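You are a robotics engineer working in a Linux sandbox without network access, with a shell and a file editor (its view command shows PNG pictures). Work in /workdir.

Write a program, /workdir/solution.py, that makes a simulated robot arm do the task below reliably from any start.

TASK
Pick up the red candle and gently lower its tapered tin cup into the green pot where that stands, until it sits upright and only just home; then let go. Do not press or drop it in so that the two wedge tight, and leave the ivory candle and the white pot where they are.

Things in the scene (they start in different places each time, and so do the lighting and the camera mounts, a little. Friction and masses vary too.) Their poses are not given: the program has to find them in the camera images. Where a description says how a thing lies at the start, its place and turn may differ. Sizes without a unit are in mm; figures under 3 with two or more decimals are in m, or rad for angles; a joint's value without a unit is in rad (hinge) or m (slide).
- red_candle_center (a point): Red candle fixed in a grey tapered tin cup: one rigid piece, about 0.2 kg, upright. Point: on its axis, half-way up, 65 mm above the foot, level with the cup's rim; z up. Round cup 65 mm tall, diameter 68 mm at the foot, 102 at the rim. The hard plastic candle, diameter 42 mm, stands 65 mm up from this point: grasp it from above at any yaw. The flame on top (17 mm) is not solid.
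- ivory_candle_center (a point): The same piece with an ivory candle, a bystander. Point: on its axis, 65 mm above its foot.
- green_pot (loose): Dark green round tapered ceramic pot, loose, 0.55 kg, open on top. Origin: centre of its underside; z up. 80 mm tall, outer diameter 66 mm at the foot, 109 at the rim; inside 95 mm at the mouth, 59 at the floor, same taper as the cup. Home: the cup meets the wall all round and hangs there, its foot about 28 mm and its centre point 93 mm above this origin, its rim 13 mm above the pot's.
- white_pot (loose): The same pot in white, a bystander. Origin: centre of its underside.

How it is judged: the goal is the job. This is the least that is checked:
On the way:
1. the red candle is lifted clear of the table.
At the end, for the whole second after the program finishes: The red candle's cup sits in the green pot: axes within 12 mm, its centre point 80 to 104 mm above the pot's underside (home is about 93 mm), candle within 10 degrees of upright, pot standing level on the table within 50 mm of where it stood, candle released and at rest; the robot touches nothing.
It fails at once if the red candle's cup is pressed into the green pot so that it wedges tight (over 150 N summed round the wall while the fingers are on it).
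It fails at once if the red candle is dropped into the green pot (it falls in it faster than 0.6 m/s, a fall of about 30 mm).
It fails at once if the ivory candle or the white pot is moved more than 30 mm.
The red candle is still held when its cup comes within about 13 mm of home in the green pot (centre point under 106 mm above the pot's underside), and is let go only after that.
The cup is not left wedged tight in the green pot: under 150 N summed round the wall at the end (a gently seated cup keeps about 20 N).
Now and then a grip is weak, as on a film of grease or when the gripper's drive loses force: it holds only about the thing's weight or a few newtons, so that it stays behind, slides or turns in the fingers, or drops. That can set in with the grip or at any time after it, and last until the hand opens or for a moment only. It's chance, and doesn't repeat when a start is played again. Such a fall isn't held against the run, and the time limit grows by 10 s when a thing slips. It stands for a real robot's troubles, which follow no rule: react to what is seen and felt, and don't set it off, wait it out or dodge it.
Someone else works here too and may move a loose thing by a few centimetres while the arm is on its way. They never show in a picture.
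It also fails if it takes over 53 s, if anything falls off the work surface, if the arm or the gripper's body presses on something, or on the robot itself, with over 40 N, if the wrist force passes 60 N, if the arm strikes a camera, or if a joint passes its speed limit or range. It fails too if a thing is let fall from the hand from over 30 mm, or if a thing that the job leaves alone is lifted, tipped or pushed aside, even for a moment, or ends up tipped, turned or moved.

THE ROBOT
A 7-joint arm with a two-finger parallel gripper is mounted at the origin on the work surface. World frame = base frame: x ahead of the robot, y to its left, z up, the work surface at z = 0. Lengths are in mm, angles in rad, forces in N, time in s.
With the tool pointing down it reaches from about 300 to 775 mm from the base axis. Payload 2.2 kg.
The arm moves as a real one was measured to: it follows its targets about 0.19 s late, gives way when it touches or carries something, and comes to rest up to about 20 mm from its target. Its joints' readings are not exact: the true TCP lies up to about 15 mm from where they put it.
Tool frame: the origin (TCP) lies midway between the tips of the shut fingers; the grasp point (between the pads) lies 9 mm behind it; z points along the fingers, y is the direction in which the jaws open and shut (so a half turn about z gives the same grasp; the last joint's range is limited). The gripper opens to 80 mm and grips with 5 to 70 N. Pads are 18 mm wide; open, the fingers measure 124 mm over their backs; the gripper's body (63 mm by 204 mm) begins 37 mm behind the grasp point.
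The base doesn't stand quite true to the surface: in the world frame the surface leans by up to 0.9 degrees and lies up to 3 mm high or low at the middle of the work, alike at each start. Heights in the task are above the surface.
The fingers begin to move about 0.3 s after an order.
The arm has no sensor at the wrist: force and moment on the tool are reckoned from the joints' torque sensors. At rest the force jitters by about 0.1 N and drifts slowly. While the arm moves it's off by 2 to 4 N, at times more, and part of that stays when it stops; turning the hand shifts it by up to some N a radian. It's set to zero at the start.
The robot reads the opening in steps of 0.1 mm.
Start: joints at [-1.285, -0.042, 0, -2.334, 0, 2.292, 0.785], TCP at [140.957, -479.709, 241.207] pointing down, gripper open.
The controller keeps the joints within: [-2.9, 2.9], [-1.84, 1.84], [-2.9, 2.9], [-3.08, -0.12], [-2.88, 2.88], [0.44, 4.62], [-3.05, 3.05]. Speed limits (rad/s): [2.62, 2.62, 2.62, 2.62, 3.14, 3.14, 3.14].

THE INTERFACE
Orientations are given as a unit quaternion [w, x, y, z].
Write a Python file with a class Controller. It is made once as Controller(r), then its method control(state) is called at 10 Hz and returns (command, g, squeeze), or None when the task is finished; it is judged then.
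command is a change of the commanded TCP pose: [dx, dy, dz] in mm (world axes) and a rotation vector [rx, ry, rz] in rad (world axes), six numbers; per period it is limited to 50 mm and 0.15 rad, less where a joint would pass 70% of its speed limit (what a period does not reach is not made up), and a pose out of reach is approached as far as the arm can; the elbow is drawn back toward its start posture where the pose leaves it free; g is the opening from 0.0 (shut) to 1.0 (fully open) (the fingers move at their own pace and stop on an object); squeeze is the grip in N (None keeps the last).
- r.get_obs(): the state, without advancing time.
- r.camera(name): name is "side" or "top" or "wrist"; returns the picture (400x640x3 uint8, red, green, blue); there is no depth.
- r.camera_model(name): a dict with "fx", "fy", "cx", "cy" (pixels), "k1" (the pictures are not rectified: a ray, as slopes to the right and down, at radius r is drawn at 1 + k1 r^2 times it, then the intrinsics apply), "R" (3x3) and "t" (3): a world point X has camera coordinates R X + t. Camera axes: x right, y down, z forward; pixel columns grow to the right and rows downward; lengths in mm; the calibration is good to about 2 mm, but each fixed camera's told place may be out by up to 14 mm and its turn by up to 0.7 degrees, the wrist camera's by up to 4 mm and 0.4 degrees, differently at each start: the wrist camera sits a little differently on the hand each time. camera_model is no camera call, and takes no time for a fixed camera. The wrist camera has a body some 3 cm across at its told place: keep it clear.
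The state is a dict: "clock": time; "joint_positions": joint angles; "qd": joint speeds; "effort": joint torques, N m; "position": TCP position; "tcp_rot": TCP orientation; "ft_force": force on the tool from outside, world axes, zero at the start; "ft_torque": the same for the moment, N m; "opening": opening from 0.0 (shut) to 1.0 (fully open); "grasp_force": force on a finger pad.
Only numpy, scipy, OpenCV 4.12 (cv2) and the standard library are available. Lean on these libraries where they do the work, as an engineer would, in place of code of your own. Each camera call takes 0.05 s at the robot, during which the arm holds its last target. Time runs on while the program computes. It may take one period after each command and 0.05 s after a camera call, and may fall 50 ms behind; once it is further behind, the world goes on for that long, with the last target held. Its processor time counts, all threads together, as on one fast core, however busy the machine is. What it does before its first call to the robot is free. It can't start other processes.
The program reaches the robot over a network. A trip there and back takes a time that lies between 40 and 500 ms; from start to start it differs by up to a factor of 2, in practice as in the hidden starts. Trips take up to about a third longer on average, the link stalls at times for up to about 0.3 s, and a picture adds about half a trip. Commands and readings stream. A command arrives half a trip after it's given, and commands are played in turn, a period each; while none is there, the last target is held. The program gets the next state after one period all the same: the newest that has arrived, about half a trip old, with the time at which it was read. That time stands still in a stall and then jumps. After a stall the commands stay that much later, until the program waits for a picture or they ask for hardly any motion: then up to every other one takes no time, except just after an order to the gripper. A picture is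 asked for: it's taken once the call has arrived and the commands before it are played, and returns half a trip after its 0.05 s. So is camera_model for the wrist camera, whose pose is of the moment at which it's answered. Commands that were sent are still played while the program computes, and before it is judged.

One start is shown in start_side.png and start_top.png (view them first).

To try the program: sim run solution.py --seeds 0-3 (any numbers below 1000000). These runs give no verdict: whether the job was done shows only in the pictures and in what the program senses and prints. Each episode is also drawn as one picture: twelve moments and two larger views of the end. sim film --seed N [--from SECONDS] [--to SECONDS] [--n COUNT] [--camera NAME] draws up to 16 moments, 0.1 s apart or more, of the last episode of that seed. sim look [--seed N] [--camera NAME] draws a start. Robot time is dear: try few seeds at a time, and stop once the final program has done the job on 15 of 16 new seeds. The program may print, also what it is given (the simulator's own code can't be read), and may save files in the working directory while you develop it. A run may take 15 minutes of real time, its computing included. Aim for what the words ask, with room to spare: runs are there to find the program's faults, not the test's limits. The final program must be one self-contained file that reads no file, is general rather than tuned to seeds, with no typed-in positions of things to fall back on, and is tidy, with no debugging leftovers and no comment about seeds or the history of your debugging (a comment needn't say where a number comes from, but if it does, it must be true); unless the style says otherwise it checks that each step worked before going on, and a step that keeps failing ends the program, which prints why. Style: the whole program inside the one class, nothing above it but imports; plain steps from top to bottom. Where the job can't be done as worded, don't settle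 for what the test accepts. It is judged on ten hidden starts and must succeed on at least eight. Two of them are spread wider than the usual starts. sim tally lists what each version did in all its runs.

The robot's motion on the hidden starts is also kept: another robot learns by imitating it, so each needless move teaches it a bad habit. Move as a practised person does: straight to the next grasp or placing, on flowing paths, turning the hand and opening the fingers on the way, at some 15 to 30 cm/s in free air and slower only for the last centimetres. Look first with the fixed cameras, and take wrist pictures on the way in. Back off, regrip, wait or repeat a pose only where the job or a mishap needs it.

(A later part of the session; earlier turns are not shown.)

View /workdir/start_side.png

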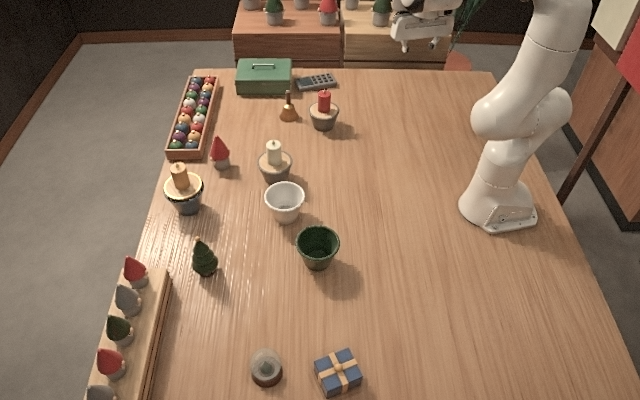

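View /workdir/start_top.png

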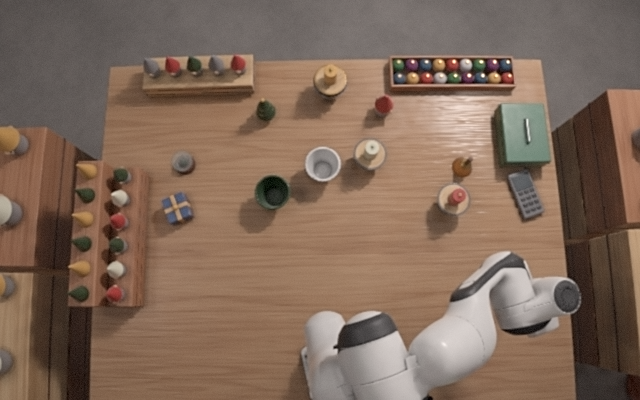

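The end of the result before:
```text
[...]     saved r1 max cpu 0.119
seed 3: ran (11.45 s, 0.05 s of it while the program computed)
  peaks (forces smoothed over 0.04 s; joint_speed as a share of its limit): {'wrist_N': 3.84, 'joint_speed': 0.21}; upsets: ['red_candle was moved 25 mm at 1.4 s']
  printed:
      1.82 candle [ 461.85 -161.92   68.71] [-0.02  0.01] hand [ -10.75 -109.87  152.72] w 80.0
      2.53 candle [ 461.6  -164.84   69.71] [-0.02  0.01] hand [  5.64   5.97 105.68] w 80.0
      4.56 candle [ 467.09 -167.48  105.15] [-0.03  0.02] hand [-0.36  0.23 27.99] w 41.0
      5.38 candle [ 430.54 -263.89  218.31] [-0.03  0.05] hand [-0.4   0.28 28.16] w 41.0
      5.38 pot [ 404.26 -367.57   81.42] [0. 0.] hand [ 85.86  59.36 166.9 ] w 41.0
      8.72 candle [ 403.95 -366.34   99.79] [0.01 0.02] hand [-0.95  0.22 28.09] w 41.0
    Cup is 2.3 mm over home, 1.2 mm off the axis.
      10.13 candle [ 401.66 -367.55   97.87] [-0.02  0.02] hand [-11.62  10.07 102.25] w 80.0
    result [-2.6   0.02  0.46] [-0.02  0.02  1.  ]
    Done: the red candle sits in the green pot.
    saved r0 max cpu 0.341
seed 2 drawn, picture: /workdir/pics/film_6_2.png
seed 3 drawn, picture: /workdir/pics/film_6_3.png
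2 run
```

```bash
cd /workdir; cat > show.py <<'E'
import pickle,sys,numpy as np,cv2
np.set_printoptions(precision=1,suppress=True,linewidth=220)
L,V=pickle.load(open(f'data/r{sys.argv[1]}.pkl','rb'))
a,b=(float(x) for x in sys.argv[2:4]) if len(sys.argv)>2 else (0,99)
p=None
for l in L:
    s=l['st']; v=0 if p is None else np.linalg.norm(s['position']-p['position'])/max(s['clock']-p['clock'],1e-3); p=s
    if a<=s['clock']<=b: print('%.2f %-8s'%(s['clock'],l['ph']),'v%3d'%v,l['target'],s['position']-l['target'],'trim',l['trim'],'F',s['ft_force'],'w%.1f %.0f'%(s['opening']*80,s['grasp_force']),'' if l['cup'] is None else l['cup']-l['pot']-[0,0,16],'cpu%.2f'%l['cpu'] if l['cpu']>.01 else '')
for v in V: print(v['name'],'%.3f %.3f'%(v['c0'],v['c1']-v['c0']),v['p1']-v['p0'])
I=[v['image'] for v in V]; I+=[I[0]*0]*(-len(I)%3)
cv2.imwrite('m.png',np.vstack([np.hstack(I[i:i+3]) for i in range(0,len(I),3)])[:,:,::-1])
E
python3 show.py 1
```

View /workdir/pics/film_6_2.png

View /workdir/m.png

```text
0.00 approach v  0 [ 146.7 -474.5  237.4] [-5.8 -4.7  0.2] trim [ 1.3  1.  -0.1] F [0. 0. 0.] w80.0 0  cpu0.12
0.26 approach v  0 [ 158.3 -465.1  236.9] [-17.5 -14.2   0.7] trim [ 1.3  1.  -0.1] F [-0.  -0.2 -0.1] w80.0 0  
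0.36 approach v  3 [ 175.7 -450.9  236.1] [-34.6 -28.3   1.5] trim [ 1.3  1.  -0.3] F [-0.4 -0.5 -0. ] w80.0 0  
0.46 approach v 38 [ 198.2 -432.6  235.2] [-53.6 -45.2   2.1] trim [ 1.3  1.  -0.4] F [-1.2 -0.3  0.3] w80.0 0  
0.56 approach v108 [ 220.7 -414.3  234.2] [-66.6 -58.6   1.3] trim [ 1.3  1.  -0.4] F [-1.9 -1.4 -0.4] w80.0 0  
0.66 approach v187 [ 243.2 -396.   233.2] [-73.4 -67.   -0.6] trim [ 1.3  1.  -0.4] F [-2.7 -2.   0.1] w80.0 0  
0.76 approach v266 [ 265.7 -377.8  232.3] [-74.1 -70.1  -2. ] trim [ 1.3  1.  -0.4] F [-1.1 -0.9  0.5] w80.0 0  
0.86 approach v312 [ 288.2 -359.5  231.3] [-71.6 -69.7  -2.2] trim [ 1.3  1.  -0.4] F [-0.1 -0.8 -0.3] w80.0 0  
0.96 approach v320 [ 310.6 -341.2  230.4] [-69.2 -67.8  -1.4] trim [ 1.3  1.  -0.4] F [-0.3 -0.2  0.4] w80.0 0  
1.06 approach v307 [ 333.1 -322.9  229.4] [-68.4 -66.   -0.3] trim [ 1.3  1.  -0.4] F [-0.  -0.6  0.9] w80.0 0  
1.16 approach v293 [ 355.6 -304.6  228.4] [-68.9 -64.7   0.5] trim [ 1.3  1.  -0.4] F [0.3 0.1 0.2] w80.0 0  
1.26 approach v286 [ 378.1 -286.3  227.5] [-70.  -64.    1.1] trim [ 1.3  1.  -0.4] F [ 0.6 -0.4 -0.1] w80.0 0  
1.36 approach v284 [ 400.6 -268.   226.5] [-71.3 -63.2   1.9] trim [ 1.3  1.  -0.4] F [ 1.1 -1.2 -0.4] w80.0 0  
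1.46 approach v282 [ 423.1 -249.7  225.6] [-73.7 -61.6   2.9] trim [ 1.3  1.  -0.4] F [ 0.6 -0.6  0. ] w80.0 0  
1.56 approach v282 [ 445.6 -231.5  224.6] [-76.9 -59.3   3.6] trim [ 1.3  1.  -0.4] F [-0.2  0.  -0.6] w80.0 0  
1.66 approach v283 [ 468.  -213.2  223.6] [-79.7 -57.2   4.4] trim [ 1.3  1.  -0.4] F [-0.6 -0.5 -0.6] w80.0 0  
1.76 approach v286 [ 490.5 -194.9  222.7] [-81.3 -55.9   5.4] trim [ 1.3  1.  -0.4] F [ 0.1 -0.1 -0.9] w80.0 0  
1.86 approach v285 [ 513.  -176.6  221.7] [-82.1 -55.5   6.2] trim [ 1.3  1.  -0.4] F [ 0.8  0.8 -0. ] w80.0 0  
1.96 approach v281 [ 535.5 -158.3  220.8] [-82.7 -56.1   6.6] trim [ 1.3  1.  -0.4] F [-0.3  0.3  0.2] w80.0 0  
2.06 approach v283 [ 558.  -140.   219.8] [-82.9 -56.8   6.6] trim [ 1.3  1.  -0.4] F [-0.5  0.4 -0.8] w80.0 0  
2.16 approach v286 [ 575.1 -126.1  219.1] [-77.4 -53.2   6.1] trim [ 1.3  1.  -0.4] F [ 0.2  0.  -0.1] w80.0 0  
2.26 approach v291 [ 576.8 -124.7  219. ] [-56.1 -36.9   4.8] trim [ 1.3  1.  -0.4] F [-0.1 -0.2  0.1] w80.0 0  
2.36 approach v285 [ 592.4 -111.4  210.7] [-49.5 -32.4  11.7] trim [ 1.3  1.  -0.4] F [ 0.7  0.1 -0.5] w80.0 0  cpu0.05
2.59 approach v177 [ 605.5 -100.3  191.3] [-30.6 -17.5  25.8] trim [ 1.3  1.  -0.4] F [0.4 1.6 0.3] w80.0 0  
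2.69 approach v 38 [606.7 -99.3 171.7] [-28.4 -18.7  43.5] trim [ 1.3  1.  -0.4] F [-0.7 -0.5  1.5] w80.0 0  
2.79 approach v 69 [606.7 -99.3 159.6] [-22.5 -16.3  52.9] trim [ 1.3  1.  -0.4] F [-0.5 -0.7  2. ] w80.0 0  
2.89 approach v148 [606.7 -99.3 157.5] [-14.8  -7.5  45.8] trim [ 1.3  1.  -0.4] F [0.1 0.9 0.7] w80.0 0  
2.99 approach v195 [ 617.2 -105.3  157.7] [-19.9   7.4  29. ] trim [ 1.3  1.  -0.4] F [1.2 1.2 0.7] w80.0 0  cpu0.06
3.23 approach v143 [ 623.2 -108.8  157.8] [-22.6  13.4  -4.4] trim [ 1.3  1.  -0.4] F [ 0.4  1.  -0.5] w80.0 0  
3.33 grasp    v 35 [ 624.9 -108.6  147. ] [-22.5  10.6   4.7] trim [ 1.3  1.  -0.4] F [ 0.   1.2 -0. ] w80.0 0  cpu0.06
3.56 grasp    v 81 [ 625.3 -108.5  136. ] [-7.6  1.3 22.3] trim [ 1.3  1.  -0.4] F [0.6 1.1 0.6] w80.0 0  
3.66 grasp    v 29 [ 625.3 -108.5  125. ] [-5.   0.5 32.3] trim [ 1.3  1.  -0.4] F [-0.   0.5  0.8] w80.0 0  
3.76 grasp    v 53 [ 625.4 -108.5  114. ] [-5.1  0.5 38. ] trim [ 2.3  0.9 -0.4] F [-0.9  0.6  1.8] w80.0 0  
3.86 grasp    v 89 [ 625.4 -108.5  103.6] [-6.2  1.  39.5] trim [ 3.6  0.7 -0.4] F [0.4 0.7 1.2] w80.0 0  
3.96 grasp    v110 [ 625.4 -108.5  101.5] [-6.3  1.4 30.4] trim [ 4.9  0.4 -0.4] F [-0.4  0.6  0.4] w80.0 0  
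4.06 grasp    v118 [ 625.4 -108.5  101.5] [-6.   1.5 18.6] trim [ 6.3  0.  -0.4] F [1.  0.6 0.4] w80.0 0  
4.16 grasp    v111 [ 625.4 -108.5  101.5] [-5.3  1.3  7.5] trim [ 7.4 -0.3 -0.4] F [-0.5 -0.  -0.4] w80.0 0  
4.26 grasp    v 76 [ 625.4 -108.5  101.5] [-4.   0.8 -0. ] trim [ 8.3 -0.4 -0.4] F [ 0.9  0.7 -0.3] w80.0 0  
4.36 grasp    v 34 [ 625.4 -108.5  101.5] [-2.1  0.  -2.8] trim [ 8.7 -0.5  0.2] F [1.4 1.  0.3] w80.0 0  
4.46 grasp    v 24 [ 625.4 -108.5  101.5] [ 0.2 -0.9 -2.3] trim [ 8.7 -0.3  0.7] F [1.3 2.  0.9] w80.0 0  
4.56 grasp    v 23 [ 625.4 -108.5  101.5] [ 2.  -1.5 -1. ] trim [8.3 0.1 1. ] F [0.5 1.8 1.5] w80.0 0  
4.66 grasp    v 14 [ 625.4 -108.5  101.5] [ 3.2 -1.7 -0.1] trim [7.5 0.4 1. ] F [0.3 1.1 0.5] w78.4 0  
4.76 grasp    v  6 [ 625.4 -108.5  101.5] [ 3.8 -1.5  0.1] trim [6.7 0.8 1. ] F [0.7 1.  0.1] w70.0 0  
4.86 grasp    v  4 [ 625.4 -108.5  101.5] [ 3.8 -1.1 -0.1] trim [5.9 1.  1. ] F [1.1 0.8 0.1] w60.3 0  
4.96 grasp    v  4 [ 625.4 -108.5  101.5] [ 3.8 -0.7 -0.3] trim [5.9 1.  1. ] F [0.9 0.5 0.3] w50.4 0  
5.06 lift     v  3 [ 625.4 -108.5  109. ] [ 3.7 -0.4 -8.1] trim [5.1 1.1 1. ] F [ 0.1  0.7 -0.5] w41.1 40 [ 28.8 193.4 -22.5] 
5.16 lift     v  0 [ 625.4 -108.5  124. ] [  3.8  -0.4 -23.1] trim [4.2 1.2 1. ] F [-0.5  0.8  3.4] w41.0 40 [ 28.9 193.4 -22.5] 
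5.26 lift     v  0 [ 625.4 -108.5  146.5] [  3.8  -0.4 -45.6] trim [3.4 1.3 1. ] F [0.3 0.6 0.5] w41.0 40 [ 28.9 193.4 -22.5] 
5.36 lift     v  5 [ 625.4 -108.5  174. ] [  4.   -0.4 -72.6] trim [2.5 1.4 1. ] F [-0.2  0.8 -2.4] w41.0 40 [ 29.1 193.5 -22. ] 
5.46 lift     v 47 [ 625.4 -108.5  191.5] [  5.4  -0.5 -85.5] trim [1.3 1.5 1. ] F [-0.1  0.5 -4.9] w41.0 40 [ 30.7 193.4 -17.4] 
5.56 carry    v134 [ 625.2 -109.7  215.5] [  7.    0.2 -96.1] trim [-0.   1.9  1. ] F [-0.3  1.3 -3.8] w41.0 40 [ 31.  193.9  26.9] cpu0.06
5.79 carry    v238 [ 624.1 -119.3  237.1] [  9.2   8.9 -62.2] trim [-0.   1.9  1. ] F [-0.2  1.4 -1.1] w41.0 40 [ 30.9 193.7  50.6] 
5.89 carry    v145 [ 621.8 -139.6  249.1] [ 10.8  29.5 -59.6] trim [-0.   1.9  1. ] F [ 0.5  1.9 -2.4] w41.0 40 [ 30.2 194.2  65.1] 
5.98 carry    v112 [ 619.  -163.3  251.3] [ 11.2  52.  -51.9] trim [-0.   1.9  1. ] F [ 0.2  0.6 -4.2] w41.0 40 [ 28.  193.3  75.1] 
6.09 carry    v158 [ 616.2 -187.1  251.3] [ 11.7  69.1 -36.2] trim [-0.   1.9  1. ] F [ 0.9  2.6 -3.5] w41.0 40 [ 25.8 187.1  90.8] 
6.19 carry    v215 [ 613.7 -208.7  251.3] [ 12.1  76.4 -20.2] trim [-0.   1.9  1. ] F [ 0.3  0.9 -1.5] w41.0 40 [ 24.1 173.2 106.7] 
6.29 carry    v244 [ 612.1 -222.9  251.3] [10.5 69.  -9.1] trim [-0.   1.9  1. ] F [ 1.9  0.1 -1.2] w41.0 40 [ 21.4 152.  117.8] 
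6.39 carry    v253 [ 612.  -223.9  251.3] [ 5.9 45.4 -4.8] trim [-0.   1.9  2.1] F [ 0.9  1.1 -2.6] w41.0 40 [ 17.2 127.8 122. ] 
6.49 carry    v241 [ 608.4 -237.7  251.3] [ 3.4 35.8 -4. ] trim [-0.   1.9  3.1] F [ 0.1 -1.8 -3.2] w41.0 40 [ 19.6  95.8 116.8] cpu0.11
6.73 carry    v113 [ 603.6 -256.   251.3] [ 2.7 27.4 -5.3] trim [-0.   1.9  4.2] F [ 0.9 -1.1 -3.4] w41.0 40 [ 19.5  91.8 116.2] 
6.83 carry    v  7 [ 598.8 -274.4  251.3] [ 8.2 45.7 -5.5] trim [-0.   1.9  5.4] F [ 1.1  0.1 -2.6] w41.0 40 [ 20.2  91.7 116. ] 
6.93 carry    v 38 [ 594.1 -292.7  249.6] [12.3 60.2 -3.3] trim [-0.   1.9  6.5] F [ 0.4  1.9 -2.7] w41.0 40 [ 19.6  88.  116.6] 
7.03 carry    v118 [ 589.9 -309.   241.3] [13.6 65.2  6.5] trim [-0.   1.9  6.5] F [-0.1  1.5 -2.3] w41.0 40 [ 16.8  76.6 118. ] 
7.13 carry    v189 [ 587.4 -318.7  225.5] [11.  56.7 24. ] trim [-0.   1.9  6.5] F [ 1.1  1.3 -2. ] w41.0 40 [ 11.6  58.4 119.6] 
7.23 carry    v217 [ 586.7 -321.2  208.9] [ 5.5 38.3 41.1] trim [-0.   1.9  6.5] F [-0.5 -1.2 -2. ] w41.0 40 [  5.5  37.5 120.1] 
7.33 carry    v202 [ 586.7 -321.3  203.7] [-1.1 19.6 42.5] trim [-0.   1.9  6.5] F [ 0.1 -0.1 -2.8] w41.0 40 [ -1.2  18.8 116.4] 
7.43 seat     v172 [ 587.1 -320.7  192.7] [-7.9  6.7 43.2] trim [-0.   1.9  6.5] F [-0.1 -1.4 -0.8] w41.0 40 [ -7.9   6.7 106.1] 
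7.53 seat     v159 [ 587.3 -320.8  181.8] [-10.3   0.9  39.5] trim [-0.   1.9  6.5] F [ 0.  -2.5 -2.5] w41.0 40 [-10.3   0.9  91.6] 
7.63 seat     v137 [ 587.5 -320.9  172.7] [-9.5 -0.1 34.9] trim [1.3 1.8 6.5] F [-0.8 -0.5 -3.3] w41.0 40 [-9.5 -0.1 77.9] 
7.72 seat     v115 [ 587.5 -320.9  165. ] [-7.6  0.7 32.3] trim [2.6 1.7 6.5] F [ 0.1 -0.8 -3.4] w41.0 40 [-7.6  0.7 67.6] 
7.83 seat     v 99 [ 587.6 -320.9  158.6] [-5.5  1.4 28.1] trim [3.8 1.4 6.5] F [ 0.7 -0.7 -1.7] w41.0 40 [-5.5  1.4 57.1] 
7.93 seat     v 89 [ 587.6 -320.8  153.4] [-4.1  1.7 24.6] trim [4.7 1.  6.5] F [ 0.1 -1.2 -1.7] w41.0 40 [-4.1  1.7 48.3] 
8.03 seat     v 81 [ 587.6 -320.8  149.2] [-3.   1.9 20.7] trim [5.3 0.6 6.5] F [ 0.5  0.  -2.7] w41.0 40 [-3.   1.9 40.2] 
8.13 seat     v 72 [ 587.6 -320.8  145.9] [-2.3  2.1 16.8] trim [5.8 0.1 6.5] F [-0.5 -0.3 -1.9] w41.0 40 [-2.3  2.1 33. ] 
8.23 seat     v 59 [ 587.6 -320.8  143.5] [-1.7  2.3 13.3] trim [ 6.2 -0.4  6.5] F [-0.9 -0.4 -2.3] w41.0 40 [-1.7  2.3 27.1] 
8.33 seat     v 47 [ 587.6 -320.8  141.6] [-1.3  2.5 10.5] trim [ 6.4 -0.9  6.5] F [ 0.6 -0.7 -2.7] w41.0 40 [-1.3  2.5 22.4] 
8.43 seat     v 35 [ 587.6 -320.8  140.2] [-1.1  2.4  8.3] trim [ 6.7 -1.4  6.5] F [ 1.4 -0.8 -2.6] w41.0 40 [-1.1  2.4 18.8] 
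8.53 seat     v 26 [ 587.6 -320.9  138.8] [-1.1  2.1  7. ] trim [ 6.9 -1.9  6.5] F [ 0.3 -0.8 -2.3] w41.0 40 [-1.1  2.1 16.1] 
8.63 seat     v 19 [ 587.6 -320.9  137.4] [-1.1  1.8  6.5] trim [ 7.2 -2.3  6.5] F [ 0.1 -1.6 -2.2] w41.0 40 [-1.1  1.8 14.2] 
8.73 seat     v 13 [ 587.6 -320.9  136. ] [-1.1  1.5  6.5] trim [ 7.4 -2.6  6.5] F [ 0.2 -0.7 -2.8] w41.0 40 [-1.1  1.5 12.9] 
8.83 seat     v 11 [ 587.6 -321.   134.6] [-0.8  1.4  6.9] trim [ 7.6 -2.9  6.5] F [ 0.8 -1.1 -1.8] w41.0 40 [-0.8  1.4 11.8] 
8.93 seat     v 10 [ 587.5 -321.   133.2] [-0.4  1.4  7.3] trim [ 7.7 -3.1  6.5] F [ 1.5 -0.4 -2.5] w41.0 40 [-0.4  1.4 10.8] 
9.03 seat     v 12 [ 587.5 -321.   131.8] [-0.   1.4  7.5] trim [ 7.7 -3.1  6.5] F [-0.1  0.  -2.2] w41.0 40 [-0.   1.4  9.7] 
9.13 seat     v 13 [ 587.6 -321.   130.4] [-0.1  1.7  7.6] trim [ 7.7 -3.1  6.5] F [-0.3 -0.  -1.7] w41.0 40 [-0.1  1.7  8.4] 
9.23 seat     v 13 [ 587.6 -321.1  129. ] [-0.2  1.9  7.7] trim [ 7.7 -3.1  6.5] F [-0.5 -0.2 -1.8] w41.0 40 [-0.2  1.9  7. ] 
9.32 seat     v 12 [ 587.6 -321.1  127.6] [-0.3  2.1  8. ] trim [ 7.7 -3.1  6.5] F [-0.8  0.  -1.3] w41.0 40 [-0.3  2.1  5.9] 
9.43 seat     v 11 [ 587.6 -321.2  126.2] [-0.4  2.3  8.2] trim [ 7.7 -3.1  6.5] F [-1.2  0.4 -0.5] w41.0 40 [-0.4  2.3  4.7] 
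9.53 seat     v 10 [ 587.6 -321.2  124.8] [-0.4  2.4  8.5] trim [ 7.7 -3.1  6.5] F [-1.7 -0.6 -0.4] w41.0 40 [-0.4  2.4  3.7] 
9.62 seat     v 10 [ 587.6 -321.2  128.3] [-0.3  2.3  4.1] trim [ 7.7 -3.1  6.5] F [-1.8  0.6  0.7] w41.0 40 [-0.3  2.3  2.8] 
9.73 let_go   v  5 [ 587.6 -321.2  128.3] [-0.1  2.1  3.5] trim [ 7.7 -3.1  6.5] F [-1.4  0.7  1.3] w41.0 40  cpu0.04
10.04 let_go   v  0 [ 587.6 -321.2  128.3] [0.1 1.9 3.3] trim [ 7.7 -3.1  6.5] F [-1.4  0.6 -0.5] w41.0 40  
10.14 let_go   v  0 [ 587.6 -321.2  128.3] [0.1 1.9 3.3] trim [ 7.7 -3.1  6.5] F [-1.4  0.6 -0.7] w41.0 40  
10.24 let_go   v  0 [ 587.6 -321.2  128.3] [0.1 1.9 3.3] trim [ 7.7 -3.1  6.5] F [-1.5  0.4 -0.6] w41.0 40  
10.34 let_go   v  1 [ 587.6 -321.2  128.3] [0.1 1.8 3.4] trim [ 7.7 -3.1  6.5] F [-1.   0.1 -0.1] w43.3 0  
10.44 let_go   v 18 [ 587.6 -321.2  135.8] [ 0.9  0.6 -2.9] trim [ 7.5 -3.3  6.5] F [ 0.4 -0.8 -0.3] w51.9 0  
10.54 let_go   v 18 [ 587.6 -321.2  150.8] [  1.9  -0.4 -16.6] trim [ 7.1 -3.2  6.5] F [-0.5 -0.8 -0.3] w61.6 0  
10.64 let_go   v 11 [ 587.6 -321.2  170.8] [  2.5  -0.8 -35.8] trim [ 6.5 -3.   6.5] F [-0.1 -0.5 -0.9] w71.5 0  
10.74 let_go   v 30 [ 587.6 -321.2  189.4] [  4.4  -1.8 -52.2] trim [ 5.5 -2.6  6.5] F [ 0.2 -0.7 -1.7] w78.7 0  
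10.84 let_go   v 75 [ 587.6 -321.2  200.6] [  7.9  -3.6 -57. ] trim [ 4.2 -1.8  6.5] F [-0.4 -1.7 -1.8] w79.9 0  
10.94 let_go   v132 [ 587.6 -321.2  203.3] [ 10.2  -4.9 -46.7] trim [ 2.9 -0.8  6.5] F [ 0.6 -1.  -2.1] w80.0 0  
11.04 let_go   v186 [ 587.6 -321.2  203.3] [ 11.   -5.3 -28.1] trim [ 2.9 -0.8  6.5] F [ 0.5 -0.2 -1.7] w80.0 0  
11.14 let_go   v181 [ 587.6 -321.2  203.3] [ 10.4  -4.9 -10. ] trim [ 2.9 -0.8  6.5] F [-0.6 -0.  -0.7] w80.0 0  
11.24          v121 [ 587.6 -321.2  203.3] [ 9.7 -4.2  2.1] trim [ 2.9 -0.8  6.5] F [-0.7 -0.1  1. ] w80.0 0  cpu0.04
top 0.000 0.000 [0. 0. 0.]
wrist 2.358 0.133 [23.5 19.8 -2.7]
wrist 2.992 0.133 [  2.8   3.9 -23.5]
wrist 3.325 0.133 [ 9.  -6.   4.4]
wrist 5.558 0.133 [ 1.3 -0.9 31.8]
wrist 6.492 0.142 [ -5.3 -22.6  -0.6]
wrist 9.733 0.208 [ 0.1 -0.2 -0.2]
wrist 11.242 0.133 [-0.1  0.4  4.5]
```

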